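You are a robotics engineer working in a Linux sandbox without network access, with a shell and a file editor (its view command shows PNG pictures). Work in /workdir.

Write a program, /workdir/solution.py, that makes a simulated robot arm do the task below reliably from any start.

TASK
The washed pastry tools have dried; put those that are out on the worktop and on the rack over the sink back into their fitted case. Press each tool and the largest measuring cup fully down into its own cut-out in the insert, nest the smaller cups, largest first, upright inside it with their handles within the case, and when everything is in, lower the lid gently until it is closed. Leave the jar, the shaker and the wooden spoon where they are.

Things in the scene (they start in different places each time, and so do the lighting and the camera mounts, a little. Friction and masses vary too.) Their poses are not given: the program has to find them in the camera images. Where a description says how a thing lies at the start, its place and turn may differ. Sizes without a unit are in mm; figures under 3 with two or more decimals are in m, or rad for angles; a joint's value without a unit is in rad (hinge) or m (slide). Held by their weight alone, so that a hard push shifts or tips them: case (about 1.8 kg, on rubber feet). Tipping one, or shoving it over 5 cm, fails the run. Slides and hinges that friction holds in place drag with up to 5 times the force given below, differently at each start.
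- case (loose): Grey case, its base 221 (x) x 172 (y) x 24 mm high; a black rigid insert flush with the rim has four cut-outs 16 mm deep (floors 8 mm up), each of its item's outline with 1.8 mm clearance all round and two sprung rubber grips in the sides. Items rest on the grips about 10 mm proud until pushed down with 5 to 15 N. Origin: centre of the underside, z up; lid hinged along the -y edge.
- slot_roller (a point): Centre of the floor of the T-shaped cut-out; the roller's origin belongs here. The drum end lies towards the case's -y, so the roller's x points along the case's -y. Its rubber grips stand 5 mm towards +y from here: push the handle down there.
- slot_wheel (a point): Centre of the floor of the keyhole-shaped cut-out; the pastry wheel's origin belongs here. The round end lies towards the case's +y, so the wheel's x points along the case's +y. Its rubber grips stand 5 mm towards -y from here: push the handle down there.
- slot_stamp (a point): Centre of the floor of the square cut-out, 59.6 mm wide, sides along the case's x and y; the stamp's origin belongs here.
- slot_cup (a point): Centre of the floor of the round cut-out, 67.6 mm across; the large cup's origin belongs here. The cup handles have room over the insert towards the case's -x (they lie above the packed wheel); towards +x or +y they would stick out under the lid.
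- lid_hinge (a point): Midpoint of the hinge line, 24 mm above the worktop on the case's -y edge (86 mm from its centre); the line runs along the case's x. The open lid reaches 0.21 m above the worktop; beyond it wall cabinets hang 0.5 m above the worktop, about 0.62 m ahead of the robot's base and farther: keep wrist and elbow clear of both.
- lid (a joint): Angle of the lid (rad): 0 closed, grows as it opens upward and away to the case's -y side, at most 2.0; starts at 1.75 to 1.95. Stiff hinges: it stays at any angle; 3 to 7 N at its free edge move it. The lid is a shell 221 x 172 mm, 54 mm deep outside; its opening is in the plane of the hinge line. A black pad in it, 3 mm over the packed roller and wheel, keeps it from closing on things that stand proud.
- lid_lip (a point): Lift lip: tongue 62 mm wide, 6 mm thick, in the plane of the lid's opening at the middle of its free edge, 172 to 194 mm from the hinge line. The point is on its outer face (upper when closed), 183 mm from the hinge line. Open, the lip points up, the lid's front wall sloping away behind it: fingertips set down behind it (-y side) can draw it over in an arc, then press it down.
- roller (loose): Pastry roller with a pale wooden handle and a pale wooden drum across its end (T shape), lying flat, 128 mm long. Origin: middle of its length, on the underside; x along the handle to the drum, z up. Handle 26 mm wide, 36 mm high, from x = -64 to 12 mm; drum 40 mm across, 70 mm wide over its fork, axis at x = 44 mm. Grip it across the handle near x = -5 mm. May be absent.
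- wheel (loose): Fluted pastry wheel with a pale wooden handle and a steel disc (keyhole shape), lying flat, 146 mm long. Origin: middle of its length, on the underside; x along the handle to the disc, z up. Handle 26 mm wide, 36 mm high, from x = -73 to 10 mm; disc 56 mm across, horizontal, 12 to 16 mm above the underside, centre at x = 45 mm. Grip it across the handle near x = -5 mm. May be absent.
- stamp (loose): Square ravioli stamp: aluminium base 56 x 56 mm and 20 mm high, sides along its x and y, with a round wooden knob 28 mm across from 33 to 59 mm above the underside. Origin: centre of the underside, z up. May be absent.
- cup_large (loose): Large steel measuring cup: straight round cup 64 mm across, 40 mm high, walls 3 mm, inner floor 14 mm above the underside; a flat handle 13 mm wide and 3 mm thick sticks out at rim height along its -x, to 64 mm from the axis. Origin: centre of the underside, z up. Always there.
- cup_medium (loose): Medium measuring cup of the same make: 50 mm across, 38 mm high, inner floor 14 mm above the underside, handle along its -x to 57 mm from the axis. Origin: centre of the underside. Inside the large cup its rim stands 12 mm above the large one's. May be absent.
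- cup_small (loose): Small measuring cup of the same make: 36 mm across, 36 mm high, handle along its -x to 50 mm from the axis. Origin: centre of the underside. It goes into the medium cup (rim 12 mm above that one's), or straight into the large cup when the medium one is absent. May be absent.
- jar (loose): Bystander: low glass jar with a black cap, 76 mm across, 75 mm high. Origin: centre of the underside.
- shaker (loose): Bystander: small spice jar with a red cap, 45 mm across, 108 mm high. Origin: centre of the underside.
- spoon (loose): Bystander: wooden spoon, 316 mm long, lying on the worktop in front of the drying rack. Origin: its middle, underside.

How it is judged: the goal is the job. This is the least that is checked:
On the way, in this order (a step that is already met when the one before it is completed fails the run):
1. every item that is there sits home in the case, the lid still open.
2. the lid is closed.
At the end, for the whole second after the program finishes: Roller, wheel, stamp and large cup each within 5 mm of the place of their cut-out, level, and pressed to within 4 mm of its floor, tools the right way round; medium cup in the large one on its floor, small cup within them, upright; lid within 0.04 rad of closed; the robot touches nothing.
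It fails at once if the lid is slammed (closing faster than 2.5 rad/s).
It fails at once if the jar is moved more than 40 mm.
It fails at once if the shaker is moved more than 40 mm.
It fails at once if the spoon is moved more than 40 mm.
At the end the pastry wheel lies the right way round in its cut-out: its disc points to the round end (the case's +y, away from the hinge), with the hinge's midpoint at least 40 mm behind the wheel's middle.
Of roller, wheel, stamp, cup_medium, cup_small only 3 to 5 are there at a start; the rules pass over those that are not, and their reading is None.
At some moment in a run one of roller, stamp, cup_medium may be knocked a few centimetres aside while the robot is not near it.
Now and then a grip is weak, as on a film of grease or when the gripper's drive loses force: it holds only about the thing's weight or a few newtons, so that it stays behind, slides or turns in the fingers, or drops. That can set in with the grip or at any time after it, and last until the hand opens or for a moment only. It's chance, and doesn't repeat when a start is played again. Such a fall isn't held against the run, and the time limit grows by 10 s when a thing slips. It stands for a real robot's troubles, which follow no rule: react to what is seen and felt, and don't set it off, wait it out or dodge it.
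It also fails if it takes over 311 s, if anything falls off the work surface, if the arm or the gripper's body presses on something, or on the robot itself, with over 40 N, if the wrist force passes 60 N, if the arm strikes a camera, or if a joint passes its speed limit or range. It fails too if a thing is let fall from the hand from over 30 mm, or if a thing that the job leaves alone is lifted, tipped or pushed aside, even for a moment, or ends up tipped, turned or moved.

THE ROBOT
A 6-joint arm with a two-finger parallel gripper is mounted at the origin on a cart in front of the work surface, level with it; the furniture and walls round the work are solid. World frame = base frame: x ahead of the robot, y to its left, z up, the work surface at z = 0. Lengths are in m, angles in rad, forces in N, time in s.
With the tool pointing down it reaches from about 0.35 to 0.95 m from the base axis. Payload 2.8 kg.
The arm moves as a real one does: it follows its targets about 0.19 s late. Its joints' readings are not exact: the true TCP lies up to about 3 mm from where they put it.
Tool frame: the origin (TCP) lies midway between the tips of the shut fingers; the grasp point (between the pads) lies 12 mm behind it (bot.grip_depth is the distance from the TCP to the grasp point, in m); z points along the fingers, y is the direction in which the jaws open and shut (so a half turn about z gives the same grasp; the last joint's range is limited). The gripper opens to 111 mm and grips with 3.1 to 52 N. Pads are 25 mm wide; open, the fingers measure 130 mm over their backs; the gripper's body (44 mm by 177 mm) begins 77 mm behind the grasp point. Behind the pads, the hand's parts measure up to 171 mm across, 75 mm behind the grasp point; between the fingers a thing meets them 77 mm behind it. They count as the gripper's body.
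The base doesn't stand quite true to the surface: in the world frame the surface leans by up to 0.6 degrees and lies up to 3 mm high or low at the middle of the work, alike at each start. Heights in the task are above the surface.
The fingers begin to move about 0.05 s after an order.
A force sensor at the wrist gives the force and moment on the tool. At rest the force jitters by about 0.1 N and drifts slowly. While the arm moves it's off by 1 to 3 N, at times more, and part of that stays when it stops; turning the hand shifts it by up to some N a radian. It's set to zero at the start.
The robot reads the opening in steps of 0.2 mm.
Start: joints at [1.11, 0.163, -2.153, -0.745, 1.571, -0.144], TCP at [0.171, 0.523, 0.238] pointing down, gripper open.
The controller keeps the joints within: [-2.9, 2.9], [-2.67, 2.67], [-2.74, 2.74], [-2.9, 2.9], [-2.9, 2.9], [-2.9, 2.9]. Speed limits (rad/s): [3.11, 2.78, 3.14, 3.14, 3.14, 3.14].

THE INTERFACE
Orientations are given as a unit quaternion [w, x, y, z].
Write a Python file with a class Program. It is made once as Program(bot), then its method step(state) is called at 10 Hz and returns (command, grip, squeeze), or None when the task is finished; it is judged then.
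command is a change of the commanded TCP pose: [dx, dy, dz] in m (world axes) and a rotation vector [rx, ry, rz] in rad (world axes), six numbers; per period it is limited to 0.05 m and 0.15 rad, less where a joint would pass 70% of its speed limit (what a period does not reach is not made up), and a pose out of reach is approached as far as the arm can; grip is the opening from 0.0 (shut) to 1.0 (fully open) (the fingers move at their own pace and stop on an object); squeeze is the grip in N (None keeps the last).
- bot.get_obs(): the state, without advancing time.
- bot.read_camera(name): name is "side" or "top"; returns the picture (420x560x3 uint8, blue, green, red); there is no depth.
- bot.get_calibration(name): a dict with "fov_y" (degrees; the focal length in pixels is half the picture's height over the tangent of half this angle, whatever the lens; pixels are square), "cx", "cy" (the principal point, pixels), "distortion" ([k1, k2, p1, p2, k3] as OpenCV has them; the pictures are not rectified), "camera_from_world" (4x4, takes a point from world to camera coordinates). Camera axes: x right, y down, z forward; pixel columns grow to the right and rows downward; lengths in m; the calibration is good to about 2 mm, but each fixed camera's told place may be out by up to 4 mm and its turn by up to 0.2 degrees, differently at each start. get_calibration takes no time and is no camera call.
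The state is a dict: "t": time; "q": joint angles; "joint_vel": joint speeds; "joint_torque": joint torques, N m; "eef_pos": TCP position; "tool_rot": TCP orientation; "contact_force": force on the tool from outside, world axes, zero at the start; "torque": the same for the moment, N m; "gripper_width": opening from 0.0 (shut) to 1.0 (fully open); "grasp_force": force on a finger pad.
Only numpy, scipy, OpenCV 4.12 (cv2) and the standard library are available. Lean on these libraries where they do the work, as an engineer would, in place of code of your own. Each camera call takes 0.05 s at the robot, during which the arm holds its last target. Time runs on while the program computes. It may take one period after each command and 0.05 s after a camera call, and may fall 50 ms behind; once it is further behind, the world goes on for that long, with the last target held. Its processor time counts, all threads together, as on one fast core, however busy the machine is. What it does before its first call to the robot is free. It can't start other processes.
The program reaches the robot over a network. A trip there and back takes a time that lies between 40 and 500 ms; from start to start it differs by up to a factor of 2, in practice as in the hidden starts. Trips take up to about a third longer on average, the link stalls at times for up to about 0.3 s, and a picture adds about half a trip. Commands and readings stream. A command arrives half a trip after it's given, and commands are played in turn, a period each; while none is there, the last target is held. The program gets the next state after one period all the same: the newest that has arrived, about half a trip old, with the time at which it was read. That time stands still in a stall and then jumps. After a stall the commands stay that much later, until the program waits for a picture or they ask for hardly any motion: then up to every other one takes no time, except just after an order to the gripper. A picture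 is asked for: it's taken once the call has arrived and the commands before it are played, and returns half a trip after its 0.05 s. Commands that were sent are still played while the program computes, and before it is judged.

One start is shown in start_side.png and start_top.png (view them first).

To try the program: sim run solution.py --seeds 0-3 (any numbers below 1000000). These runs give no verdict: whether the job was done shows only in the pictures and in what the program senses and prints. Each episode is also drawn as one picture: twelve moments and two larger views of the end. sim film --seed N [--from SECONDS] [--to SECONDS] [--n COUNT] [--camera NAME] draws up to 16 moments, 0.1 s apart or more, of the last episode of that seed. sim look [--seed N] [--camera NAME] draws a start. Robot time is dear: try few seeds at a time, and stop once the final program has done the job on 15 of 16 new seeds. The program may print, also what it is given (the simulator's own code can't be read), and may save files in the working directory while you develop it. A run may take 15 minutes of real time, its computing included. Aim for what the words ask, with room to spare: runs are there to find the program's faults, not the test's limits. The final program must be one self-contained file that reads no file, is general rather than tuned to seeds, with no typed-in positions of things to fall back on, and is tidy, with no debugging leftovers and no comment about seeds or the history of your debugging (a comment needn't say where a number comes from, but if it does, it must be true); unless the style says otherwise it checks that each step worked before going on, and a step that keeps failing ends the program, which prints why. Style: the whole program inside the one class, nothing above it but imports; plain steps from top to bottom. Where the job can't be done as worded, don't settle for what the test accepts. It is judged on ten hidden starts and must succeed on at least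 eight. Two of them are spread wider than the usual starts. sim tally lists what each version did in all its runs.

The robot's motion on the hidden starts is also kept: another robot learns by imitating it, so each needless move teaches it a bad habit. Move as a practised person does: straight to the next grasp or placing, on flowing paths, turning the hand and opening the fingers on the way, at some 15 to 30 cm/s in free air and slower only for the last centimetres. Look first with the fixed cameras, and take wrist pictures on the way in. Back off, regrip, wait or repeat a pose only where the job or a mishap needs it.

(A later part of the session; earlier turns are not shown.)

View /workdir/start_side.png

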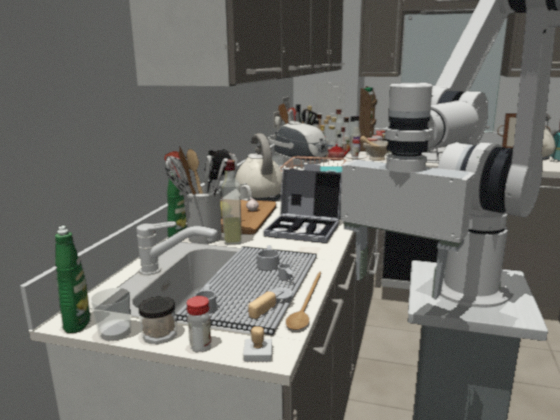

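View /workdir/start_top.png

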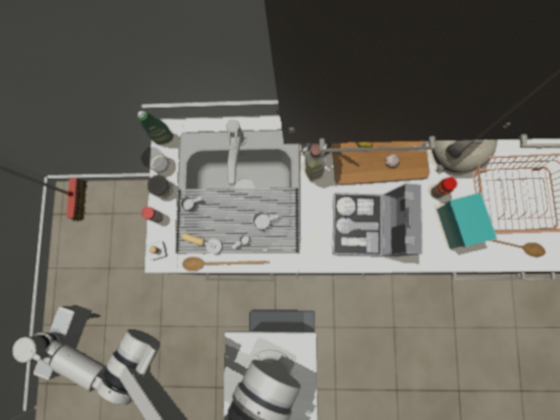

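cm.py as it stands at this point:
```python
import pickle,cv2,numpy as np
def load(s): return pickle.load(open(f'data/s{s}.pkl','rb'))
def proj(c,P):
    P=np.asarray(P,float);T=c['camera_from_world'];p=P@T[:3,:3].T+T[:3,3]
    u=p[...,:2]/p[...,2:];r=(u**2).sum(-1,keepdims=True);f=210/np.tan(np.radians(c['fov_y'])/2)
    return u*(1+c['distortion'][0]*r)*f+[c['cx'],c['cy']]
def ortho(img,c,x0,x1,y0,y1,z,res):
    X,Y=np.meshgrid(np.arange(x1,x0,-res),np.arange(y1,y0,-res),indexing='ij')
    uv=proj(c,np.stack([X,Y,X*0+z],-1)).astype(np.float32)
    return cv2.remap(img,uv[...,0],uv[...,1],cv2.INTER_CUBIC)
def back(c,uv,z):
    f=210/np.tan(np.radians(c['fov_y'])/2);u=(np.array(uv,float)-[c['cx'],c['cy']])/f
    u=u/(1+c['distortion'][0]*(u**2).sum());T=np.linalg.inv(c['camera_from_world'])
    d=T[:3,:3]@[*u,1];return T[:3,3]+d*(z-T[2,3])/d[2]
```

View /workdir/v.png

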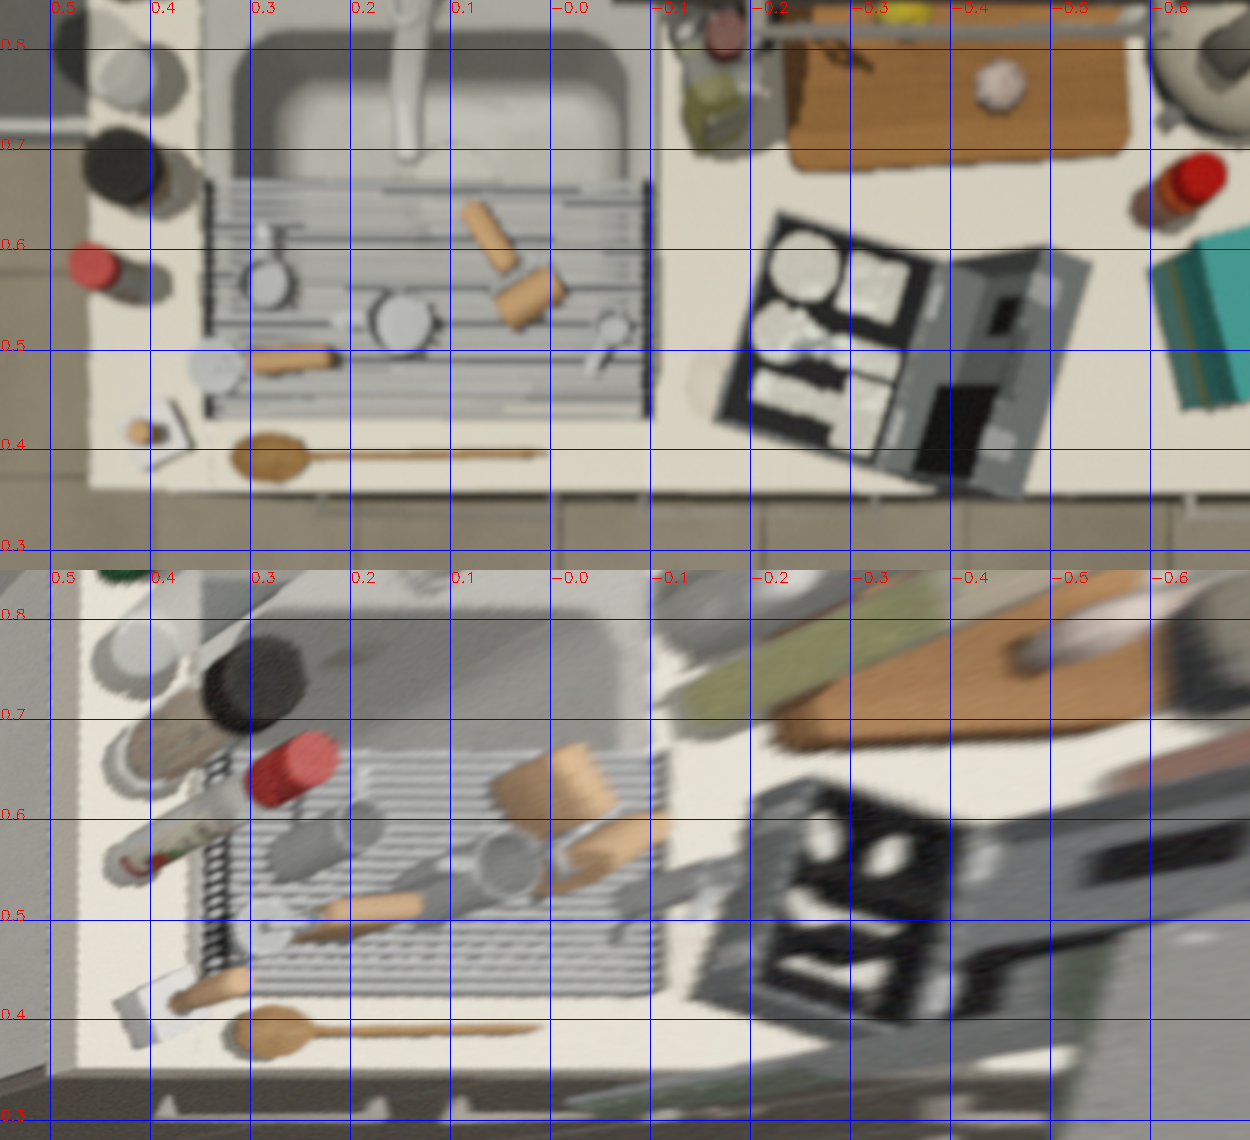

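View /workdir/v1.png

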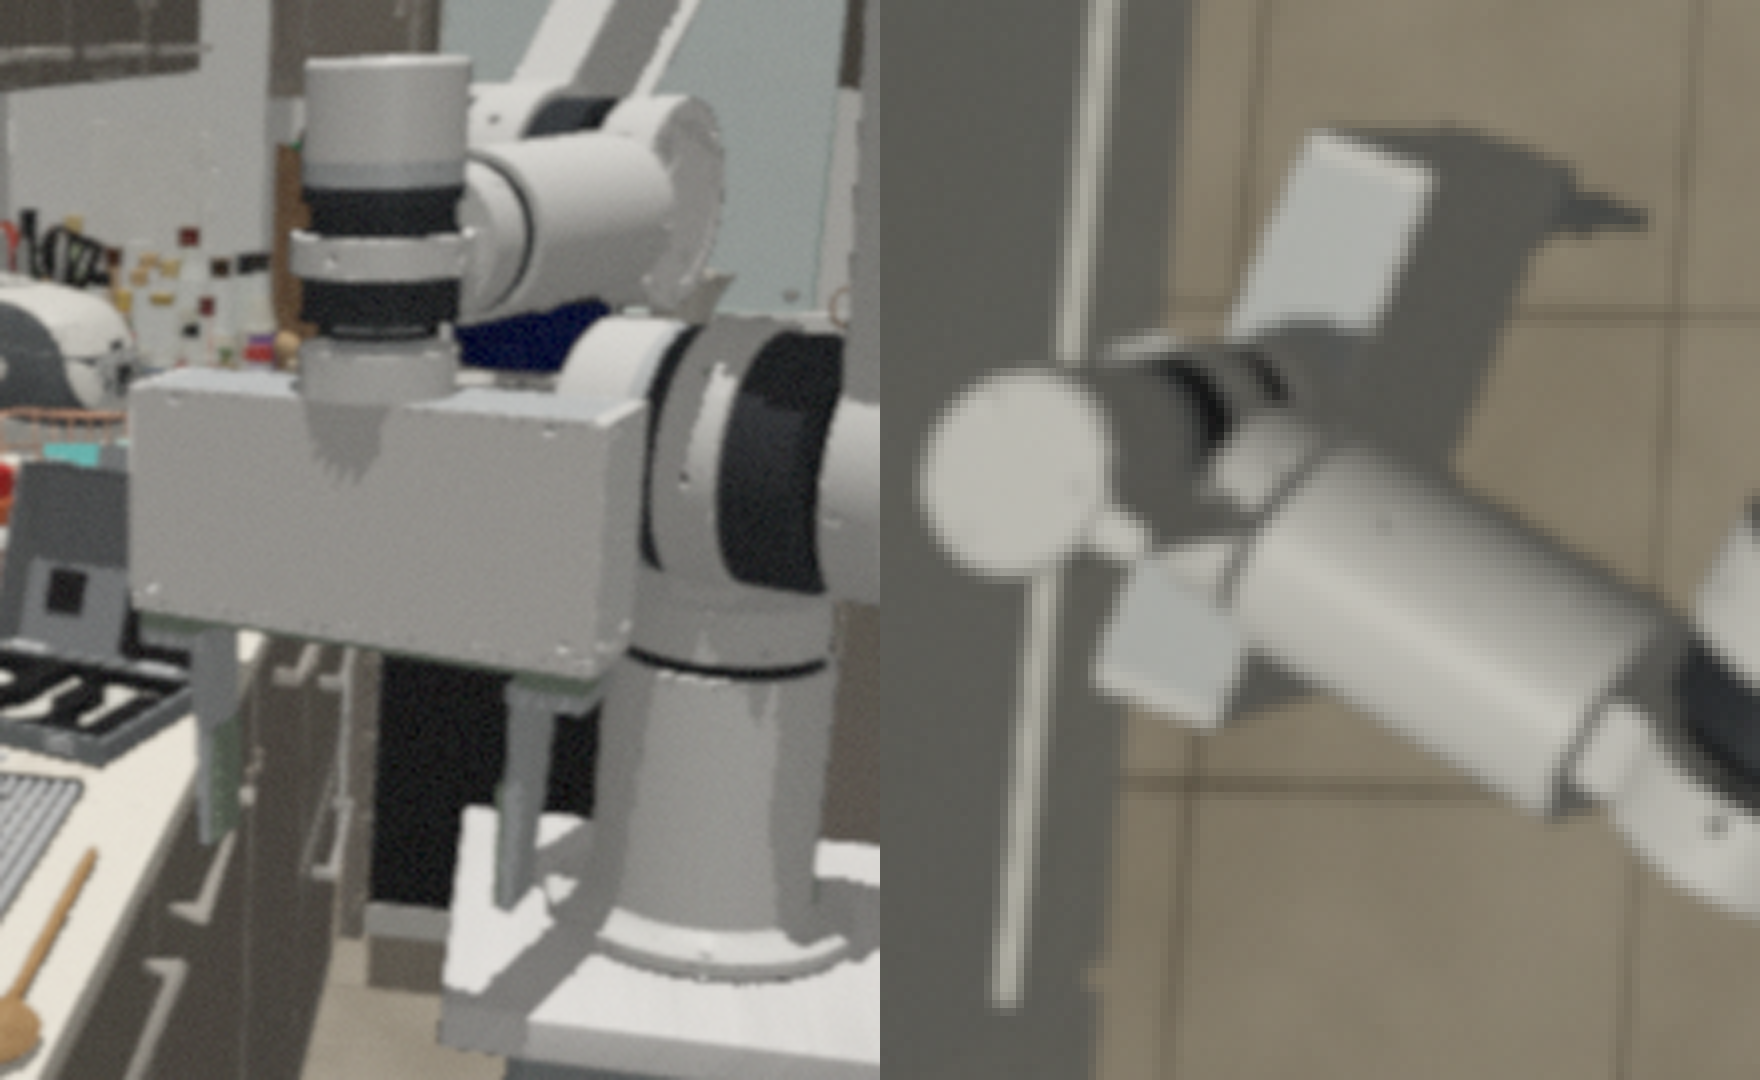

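```bash
cd /workdir; cat > explore.py <<'E'
import numpy as np, cv2, pickle, time
from scipy.spatial.transform import Rotation as R
class Program:
    def __init__(s,bot):
        s.bot=bot; s.log=[]; s.pics=[]; s.g=None
    def step(s,st):
        s.st=st
        if s.g is None:
            s.p=st['eef_pos'].copy(); s.R=R.from_quat(st['tool_rot'],scalar_first=True); s.grip=1.; s.g=s.run()
        s.log.append(dict(st,cmd=s.p.copy()))
        r=next(s.g,None)
        if r is None: pickle.dump(dict(log=s.log,pics=s.pics,cal={n:s.bot.get_calibration(n) for n in('side','top')}),open('data/e.pkl','wb'))
        return r
    def to(s,p,Rr):
        c=np.r_[p-s.p,(Rr*s.R.inv()).as_rotvec()]; s.p=p.copy(); s.R=Rr
        return c,s.grip,20
    def move(s,p,yaw,v=.2):
        p=np.array(p,float);R1=R.from_euler('z',yaw)*R.from_euler('x',np.pi);p0=s.p;R0=s.R;rv=(R1*R0.inv()).as_rotvec()
        n=int(max(np.linalg.norm(p-p0)/v,np.linalg.norm(rv)/.9)*10)+3
        for i in range(1,n+1):
            a=i/n;a=a*a*(3-2*a); yield s.to(p0+a*(p-p0),R.from_rotvec(a*rv)*R0)
    def wait(s,n):
        for i in range(n): yield s.to(s.p,s.R)
    def pic(s):
        yield from s.wait(7)
        s.pics.append(dict(top=s.bot.read_camera('top'),side=s.bot.read_camera('side'),st=s.bot.get_obs(),cmd=s.p.copy()))
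    def touch(s,x,y,z,yaw=0):
        yield from s.move([x,y,.14],yaw)
        yield from s.move([x,y,z],yaw)
        yield from s.pic()
        f0=s.st['contact_force'][2]
        while s.st['contact_force'][2]-f0<4 and s.p[2]>-.012: yield s.to(s.p-[0,0,.0005],s.R)
        yield from s.wait(8)
        print(s.st['t'],s.p,s.st['eef_pos'],s.st['contact_force'],s.st['torque'])
        yield from s.move([x,y,.14],yaw)
    def run(s):
        yield from s.pic()
        for p,yaw in [([.42,.39,.16],1.2),([.5,.25,.10],.6),([.55,.1,.10],-.6),([.5,0,.10],1.57),([.58,-.25,.08],0),([.55,-.3,.08],1.3),([.45,-.27,.08],1.3),([.5,-.27,.08],-1.0),([.45,-.27,.08],-1.8)]:
            yield from s.move(p,yaw); yield from s.pic(); print(p,yaw,s.st['q'].round(3),((s.st['eef_pos']-s.p)*1e3).round(2),s.st['contact_force'].round(2),s.st['torque'].round(3))
        s.grip=0
        yield from s.touch(.40,-.11,.010)
        yield from s.touch(.62,-.15,.010)
        yield from s.touch(.46,.08,.024)
        yield from s.touch(.5,.41,.010)
E
sim run explore.py --seeds 0; mv data/e.pkl data/se0.pkl; ls pics
python3 -c "
from cm import *
d=load('e0');o=[]
for p in d['pics'][1:13]:
    r=[]
    for n in('top','side'):
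        u=proj(d['cal'][n],p['st']['eef_pos']+[0,0,.1])
        r.append(cv2.resize(cv2.getRectSubPix(p[n],(150,150),tuple(u.round()+.5)),None,fx=2.1,fy=2.1,interpolation=cv2.INTER_CUBIC))
    o.append(np.hstack(r))
cv2.imwrite('v.png',np.vstack([np.hstack(o[i:i+3]) for i in range(0,12,3)]))
"
```

View /workdir/v.png

```text
seed 0: stopped at 33.32 s: the force at the wrist passed 60 N (33.32 s)
  peaks (forces smoothed over 0.04 s; joint_speed as a share of its limit): {'wrist_N': 60.62, 'joint_speed': 0.41}
  printed:
    [0.42, 0.39, 0.16] 1.2 [ 0.61   0.378 -2.175 -0.985  1.571 -0.59 ] [0.14 0.49 1.16] [-0.15  0.03 -0.06] [ 0.007  0.007 -0.008]
    [0.5, 0.25, 0.1] 0.6 [ 0.323  0.518 -2.249 -1.2    1.572 -0.278] [0.27 0.82 1.19] [ 0.16 -0.12  0.17] [-0.002  0.009  0.011]
    [0.55, 0.1, 0.1] -0.6 [ 0.039  0.52  -2.25  -1.2    1.57   0.639] [-0.15  0.55  0.12] [ 0.35 -0.24 -0.02] [-0.022 -0.012 -0.   ]
    [0.5, 0, 0.1] 1.57 [-0.159  0.457 -2.421 -1.307  1.572 -1.729] [0.28 0.31 0.51] [-0.08 -0.01 -0.03] [ 0.001 -0.02  -0.011]
    [0.58, -0.25, 0.08] 0 [-0.532  0.655 -2.034 -1.12   1.572 -0.532] [0.35 0.71 0.87] [ 0.16 -0.38 -0.12] [-0.013 -0.011 -0.011]
    [0.55, -0.3, 0.08] 1.3 [-0.626  0.649 -2.047 -1.125  1.571 -1.926] [0.09 0.11 0.39] [-0.41  0.12 -0.54] [0.011 0.027 0.001]
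    [0.45, -0.27, 0.08] 1.3 [-0.691  0.546 -2.355 -1.33   1.572 -1.992] [0.3  0.38 0.51] [ 0.15  0.26 -0.25] [0.006 0.01  0.004]
    [0.5, -0.27, 0.08] -1.0 [-0.634  0.586 -2.228 -1.245  1.571  0.366] [0.16 0.42 0.8 ] [ 0.18 -0.7   0.03] [-0.018  0.012 -0.008]
    [0.45, -0.27, 0.08] -1.8 [-0.689  0.548 -2.354 -1.33   1.569  1.109] [0.6  0.79 0.08] [-0.2  -0.66 -0.25] [-0.03   0.003 -0.006]
seed 0 drawn, picture: /workdir/pics/film_13_0.png
1 run
film_13_0.png
look_1.png
look_2.png
look_3.png
mv: cannot stat 'data/e.pkl': No such file or directory
Traceback (most recent call last):
  File "<string>", line 3, in <module>
    d=load('e0');o=[]
  File "/workdir/cm.py", line 2, in load
    def load(s): return pickle.load(open(f'data/s{s}.pkl','rb'))
                                    ~~~~^^^^^^^^^^^^^^^^^^^^^^^
FileNotFoundError: [Errno 2] No such file or directory: 'data/se0.pkl'
```

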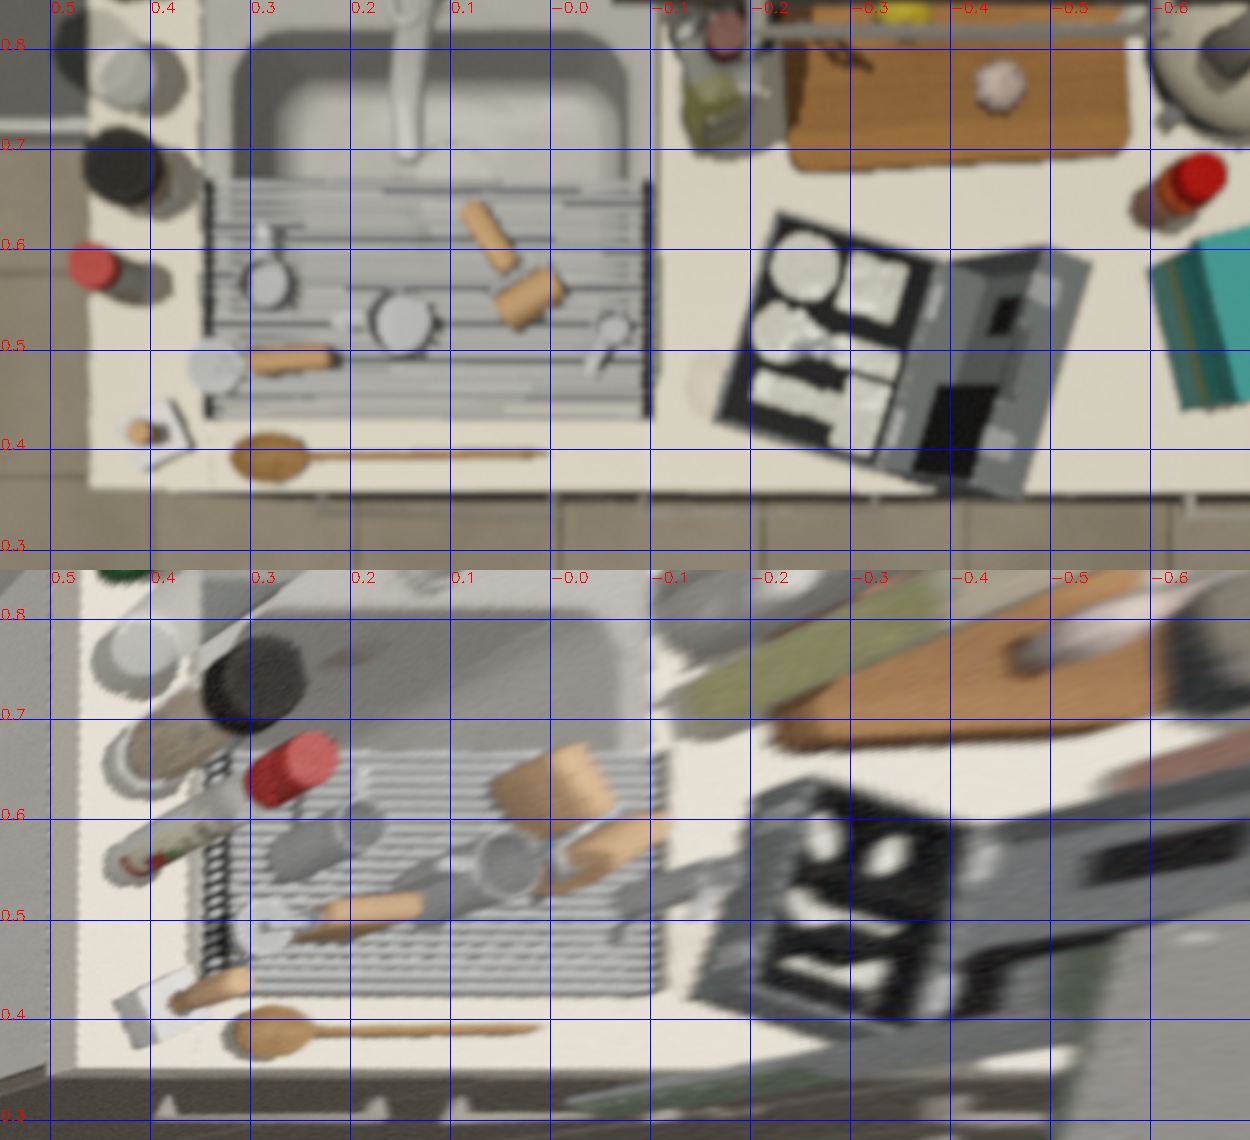

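```bash
cd /workdir; python3 - <<'E'
s=open('explore.py').read()
s=s.replace("[0,0,.0005]","[0,0,.00015]").replace("f0<4","f0<1.5")
s=s.replace("        if r is None: pickle.dump(","        if r is None: s.save()\n        return r\n    def save(s):\n        pickle.dump(").replace("'wb'))\n        return r","'wb'))")
s=s.replace("        yield from s.wait(8)\n","        s.save()\n        yield from s.wait(12)\n")
open('explore.py','w').write(s)
E
sim run explore.py --seeds 0 | tail -8; mv data/e.pkl data/se0.pkl
cat > ve.py <<'E'
from cm import *
d=load('e0');o=[]
for p in (d['pics']*2)[1:13]:
    r=[]
    for n in('top','side'):
        u=proj(d['cal'][n],p['st']['eef_pos']+[0,0,.1])
        r.append(cv2.resize(cv2.getRectSubPix(p[n],(150,150),tuple(u.round()+.5)),None,fx=2.1,fy=2.1,interpolation=cv2.INTER_CUBIC))
    o.append(np.hstack(r))
cv2.imwrite('v.png',np.vstack([np.hstack(o[i:i+3]) for i in range(0,12,3)]))
np.set_printoptions(suppress=True)
L=d['log'];k=[i for i,l in enumerate(L) if l['contact_force'][2]>3][0]
for l in L[k-12:k+20]: print(round(l['t'],2),(l['cmd']*1e3).round(2),(l['eef_pos']*1e3).round(2),l['contact_force'].round(2),l['torque'].round(3))
E
python3 ve.py
```

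View /workdir/v.png

```text
    [0.5, -0.27, 0.08] -1.0 [-0.634  0.586 -2.228 -1.245  1.571  0.366] [0.16 0.42 0.8 ] [ 0.18 -0.7   0.03] [-0.018  0.012 -0.008]
    [0.45, -0.27, 0.08] -1.8 [-0.689  0.548 -2.354 -1.33   1.569  1.109] [0.6  0.79 0.08] [-0.2  -0.66 -0.25] [-0.03   0.003 -0.006]
    40.2667 [ 0.4    -0.11   -0.0035] [ 0.40016361 -0.10961374 -0.00243211] [-12.76947385   5.51642408  19.18040933] [1.17807657 2.55832507 0.02412569]
    54.3 [ 0.62    -0.15    -0.00275] [ 0.62030035 -0.15008635 -0.00153025] [-8.6411013   2.80705945 13.6874275 ] [0.60673202 1.79332701 0.00262111]
    67.4583 [0.46   0.08   0.0129] [0.4602092  0.08016323 0.01409097] [-22.12021019  -0.34927659  26.44497268] [ 0.01546172  4.46520709 -0.01023336]
    81.95 [ 0.5      0.41    -0.00275] [ 0.50046207  0.41051087 -0.00159102] [-2.39534192 -5.72339437  8.1382643 ] [-1.14463007  0.40057836 -0.04772736]
seed 0 drawn, picture: /workdir/pics/film_14_0.png
1 run
37.97 [ 400.   -110.     -1.85] [ 400.16 -109.61   -0.69] [ 0.13 -0.56  0.27] [-0.014 -0.01   0.004]
38.07 [ 400. -110.   -2.] [ 400.15 -109.62   -0.84] [ 0.16 -0.26  0.25] [-0.    -0.016  0.007]
38.17 [ 400.   -110.     -2.15] [ 400.15 -109.63   -0.99] [ 0.27 -0.57  0.33] [-0.024  0.006 -0.013]
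38.27 [ 400.  -110.    -2.3] [ 400.16 -109.62   -1.13] [ 0.48 -0.57  0.09] [-0.02  -0.024 -0.006]
38.37 [ 400.   -110.     -2.45] [ 400.19 -109.64   -1.29] [ 0.69 -0.77  0.38] [-0.015 -0.023 -0.007]
38.47 [ 400.  -110.    -2.6] [ 400.15 -109.64   -1.44] [ 0.5  -0.55  0.31] [-0.015 -0.002 -0.016]
38.57 [ 400.   -110.     -2.75] [ 400.14 -109.63   -1.59] [ 0.55 -0.32  0.43] [-0.025 -0.019 -0.015]
38.67 [ 400.  -110.    -2.9] [ 400.12 -109.61   -1.75] [ 0.32 -0.47  0.02] [ 0.013 -0.026 -0.   ]
38.77 [ 400.   -110.     -3.05] [ 400.16 -109.64   -1.89] [ 0.66 -0.5   0.18] [-0.024 -0.023 -0.012]
38.86 [ 400.  -110.    -3.2] [ 400.17 -109.67   -2.  ] [ 0.28 -0.42  0.24] [-0.017  0.007 -0.011]
38.97 [ 400.   -110.     -3.35] [ 400.19 -109.63   -2.16] [ 0.59 -0.21  0.06] [-0.007 -0.018 -0.008]
39.06 [ 400.  -110.    -3.5] [ 400.14 -109.64   -2.3 ] [ 0.24 -0.17  0.95] [ 0.021  0.04  -0.011]
39.16 [ 400.  -110.    -3.5] [ 400.17 -109.62   -2.35] [-2.77  1.14  5.37] [0.249 0.579 0.003]
39.27 [ 400.  -110.    -3.5] [ 400.17 -109.65   -2.39] [-6.23  2.79 10.29] [0.588 1.263 0.001]
39.37 [ 400.  -110.    -3.5] [ 400.2  -109.63   -2.4 ] [-9.63  4.09 15.39] [ 0.881  1.958 -0.001]
39.47 [ 400.  -110.    -3.5] [ 400.21 -109.66   -2.39] [-11.85   5.19  18.5 ] [1.107 2.417 0.013]
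39.57 [ 400.  -110.    -3.5] [ 400.22 -109.68   -2.4 ] [-12.54   5.51  18.92] [1.15  2.532 0.012]
39.67 [ 400.  -110.    -3.5] [ 400.21 -109.66   -2.41] [-12.52   5.32  19.02] [ 1.153  2.55  -0.002]
39.77 [ 400.  -110.    -3.5] [ 400.18 -109.65   -2.42] [-12.69   5.55  19.02] [1.158 2.548 0.011]
39.86 [ 400.  -110.    -3.5] [ 400.2  -109.65   -2.4 ] [-12.6    5.58  19.22] [1.178 2.564 0.007]
39.97 [ 400.  -110.    -3.5] [ 400.21 -109.66   -2.4 ] [-12.58   5.57  19.1 ] [1.164 2.553 0.029]
40.06 [ 400.  -110.    -3.5] [ 400.21 -109.65   -2.41] [-12.67   5.66  19.09] [1.168 2.555 0.013]
40.17 [ 400.  -110.    -3.5] [ 400.17 -109.65   -2.43] [-12.38   5.7   19.25] [1.179 2.568 0.003]
40.27 [ 400.  -110.    -3.5] [ 400.16 -109.61   -2.43] [-12.77   5.52  19.18] [1.178 2.558 0.024]
40.37 [ 400.   -110.      0.52] [ 400.19 -109.63   -2.42] [-12.46   5.63  19.32] [1.169 2.543 0.019]
40.47 [ 400.   -110.     11.42] [ 400.17 -109.63   -2.44] [-12.47   5.77  19.12] [1.144 2.544 0.018]
40.57 [ 400.  -110.    27.5] [ 400.58 -109.85   -2.03] [ 1.66 -1.18  0.69] [-0.093 -0.098 -0.015]
40.67 [ 400.   -110.     47.01] [ 400.99 -110.07    1.09] [ 0.84 -1.33 -1.1 ] [-0.029 -0.02   0.004]
40.76 [ 400.   -110.     68.25] [ 401.97 -110.54   10.88] [ 0.85 -0.21  0.06] [-0.005 -0.008  0.002]
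40.87 [ 400.   -110.     89.49] [ 402.76 -110.92   28.51] [-0.04 -0.17 -0.56] [0.002 0.013 0.007]
40.97 [ 400. -110.  109.] [ 403.8  -111.47   48.44] [ 0.89 -1.67 -1.03] [-0.007 -0.001 -0.001]
41.06 [ 400.   -110.    125.08] [ 404.7  -111.9    68.27] [-0.56 -1.66 -0.75] [-0.015 -0.017  0.007]
```

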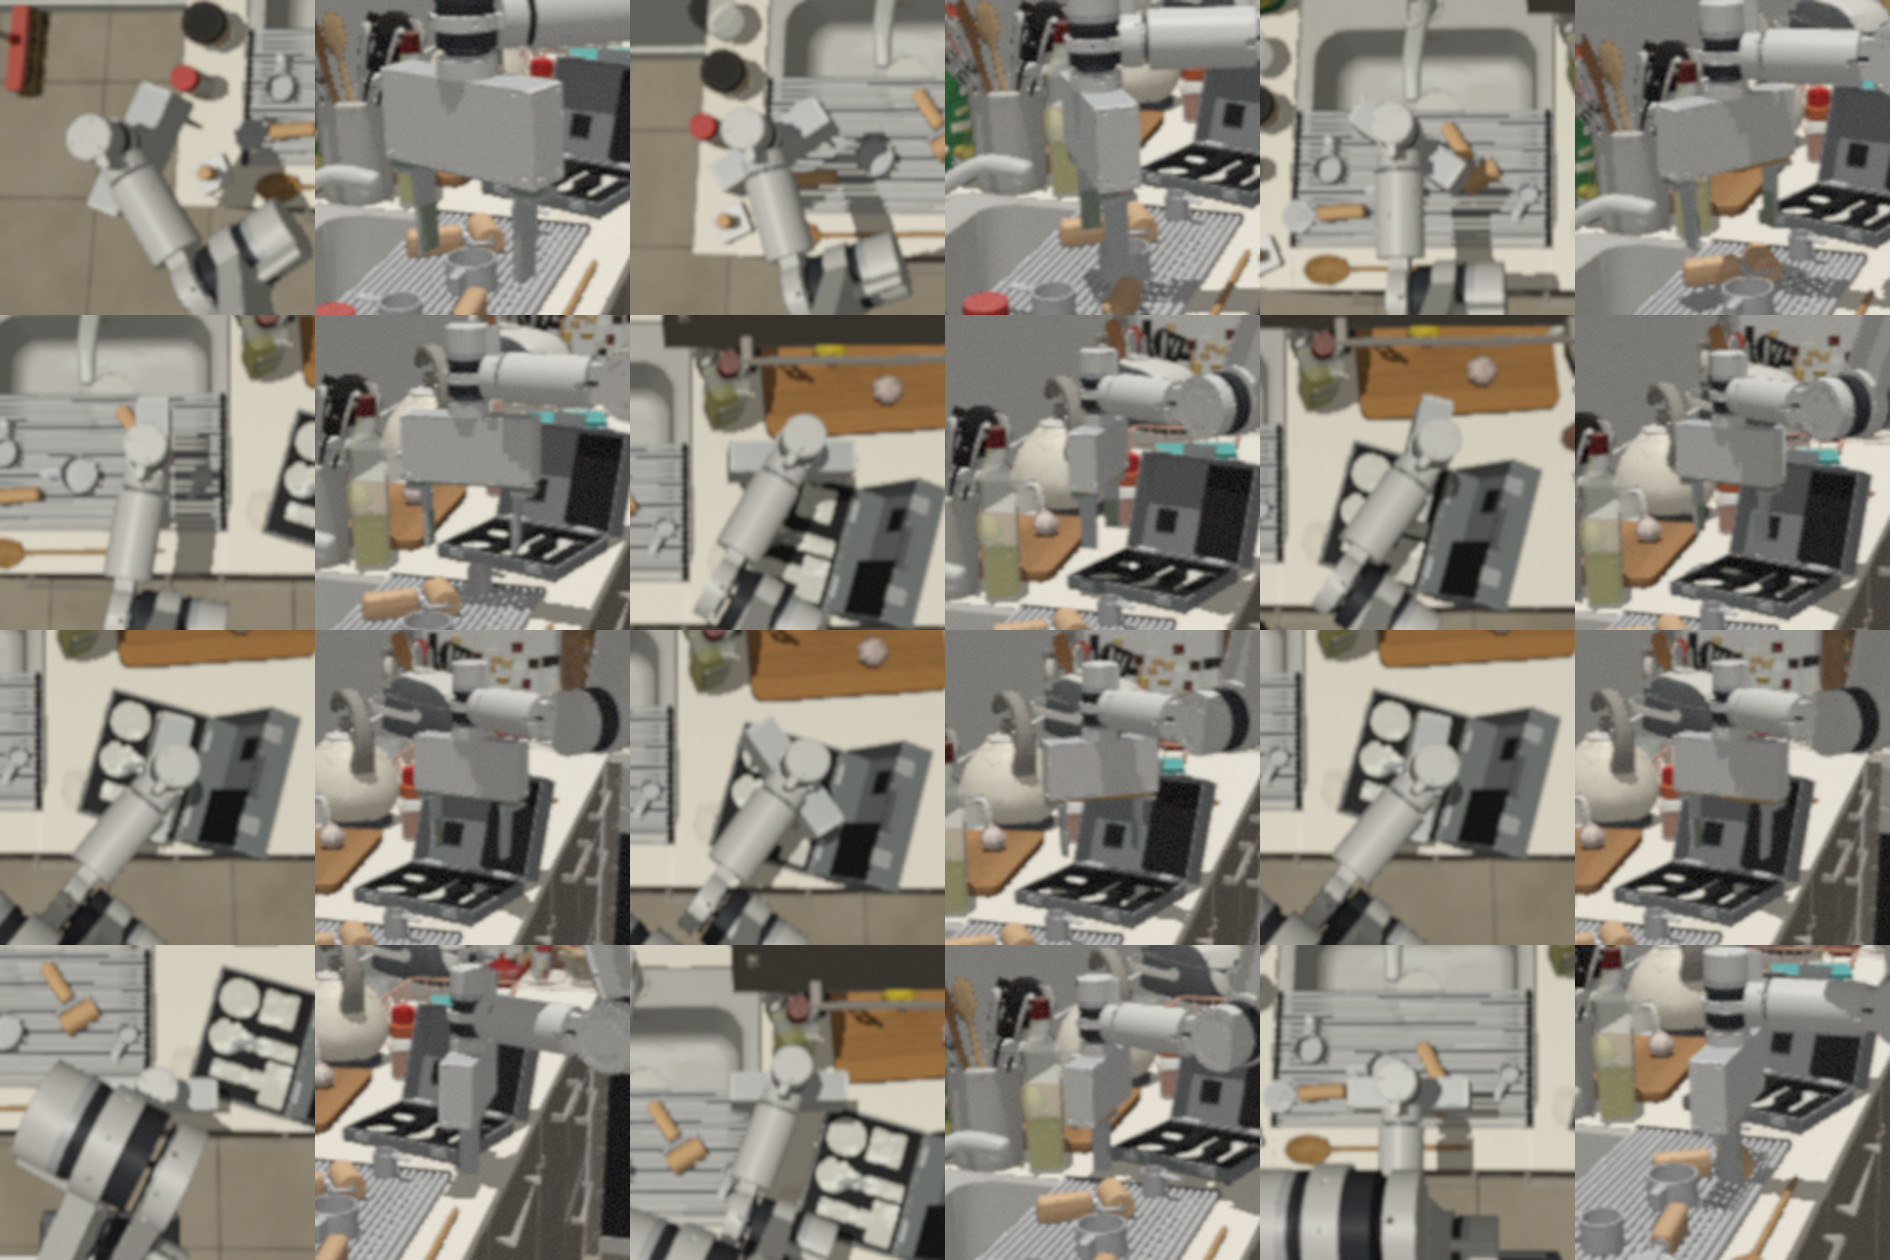

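```bash
cd /workdir; python3 -c "
from cm import *
o=[]
for s in (1,2,10):
    d=load(s)
    t=ortho(d['img']['top'][0],d['cal']['top'],.37,.70,-.13,.45,0.05,.0006)
    u=proj(d['cal']['side'],[.53,.2,.02]).round().astype(int)
    si=cv2.resize(d['img']['side'][0][u[1]-55:u[1]+65,u[0]-85:u[0]+85],None,fx=t.shape[0]/120,fy=t.shape[0]/120,interpolation=cv2.INTER_CUBIC)
    o.append(np.hstack([t,si]))
cv2.imwrite('v.png',np.clip((np.vstack(o)-60.)*1.6,0,255))
"
```

View /workdir/v.png

```text
[ WARN:0@0.381] global loadsave.cpp:1063 imwrite_ Unsupported depth image for selected encoder is fallbacked to CV_8U.
```

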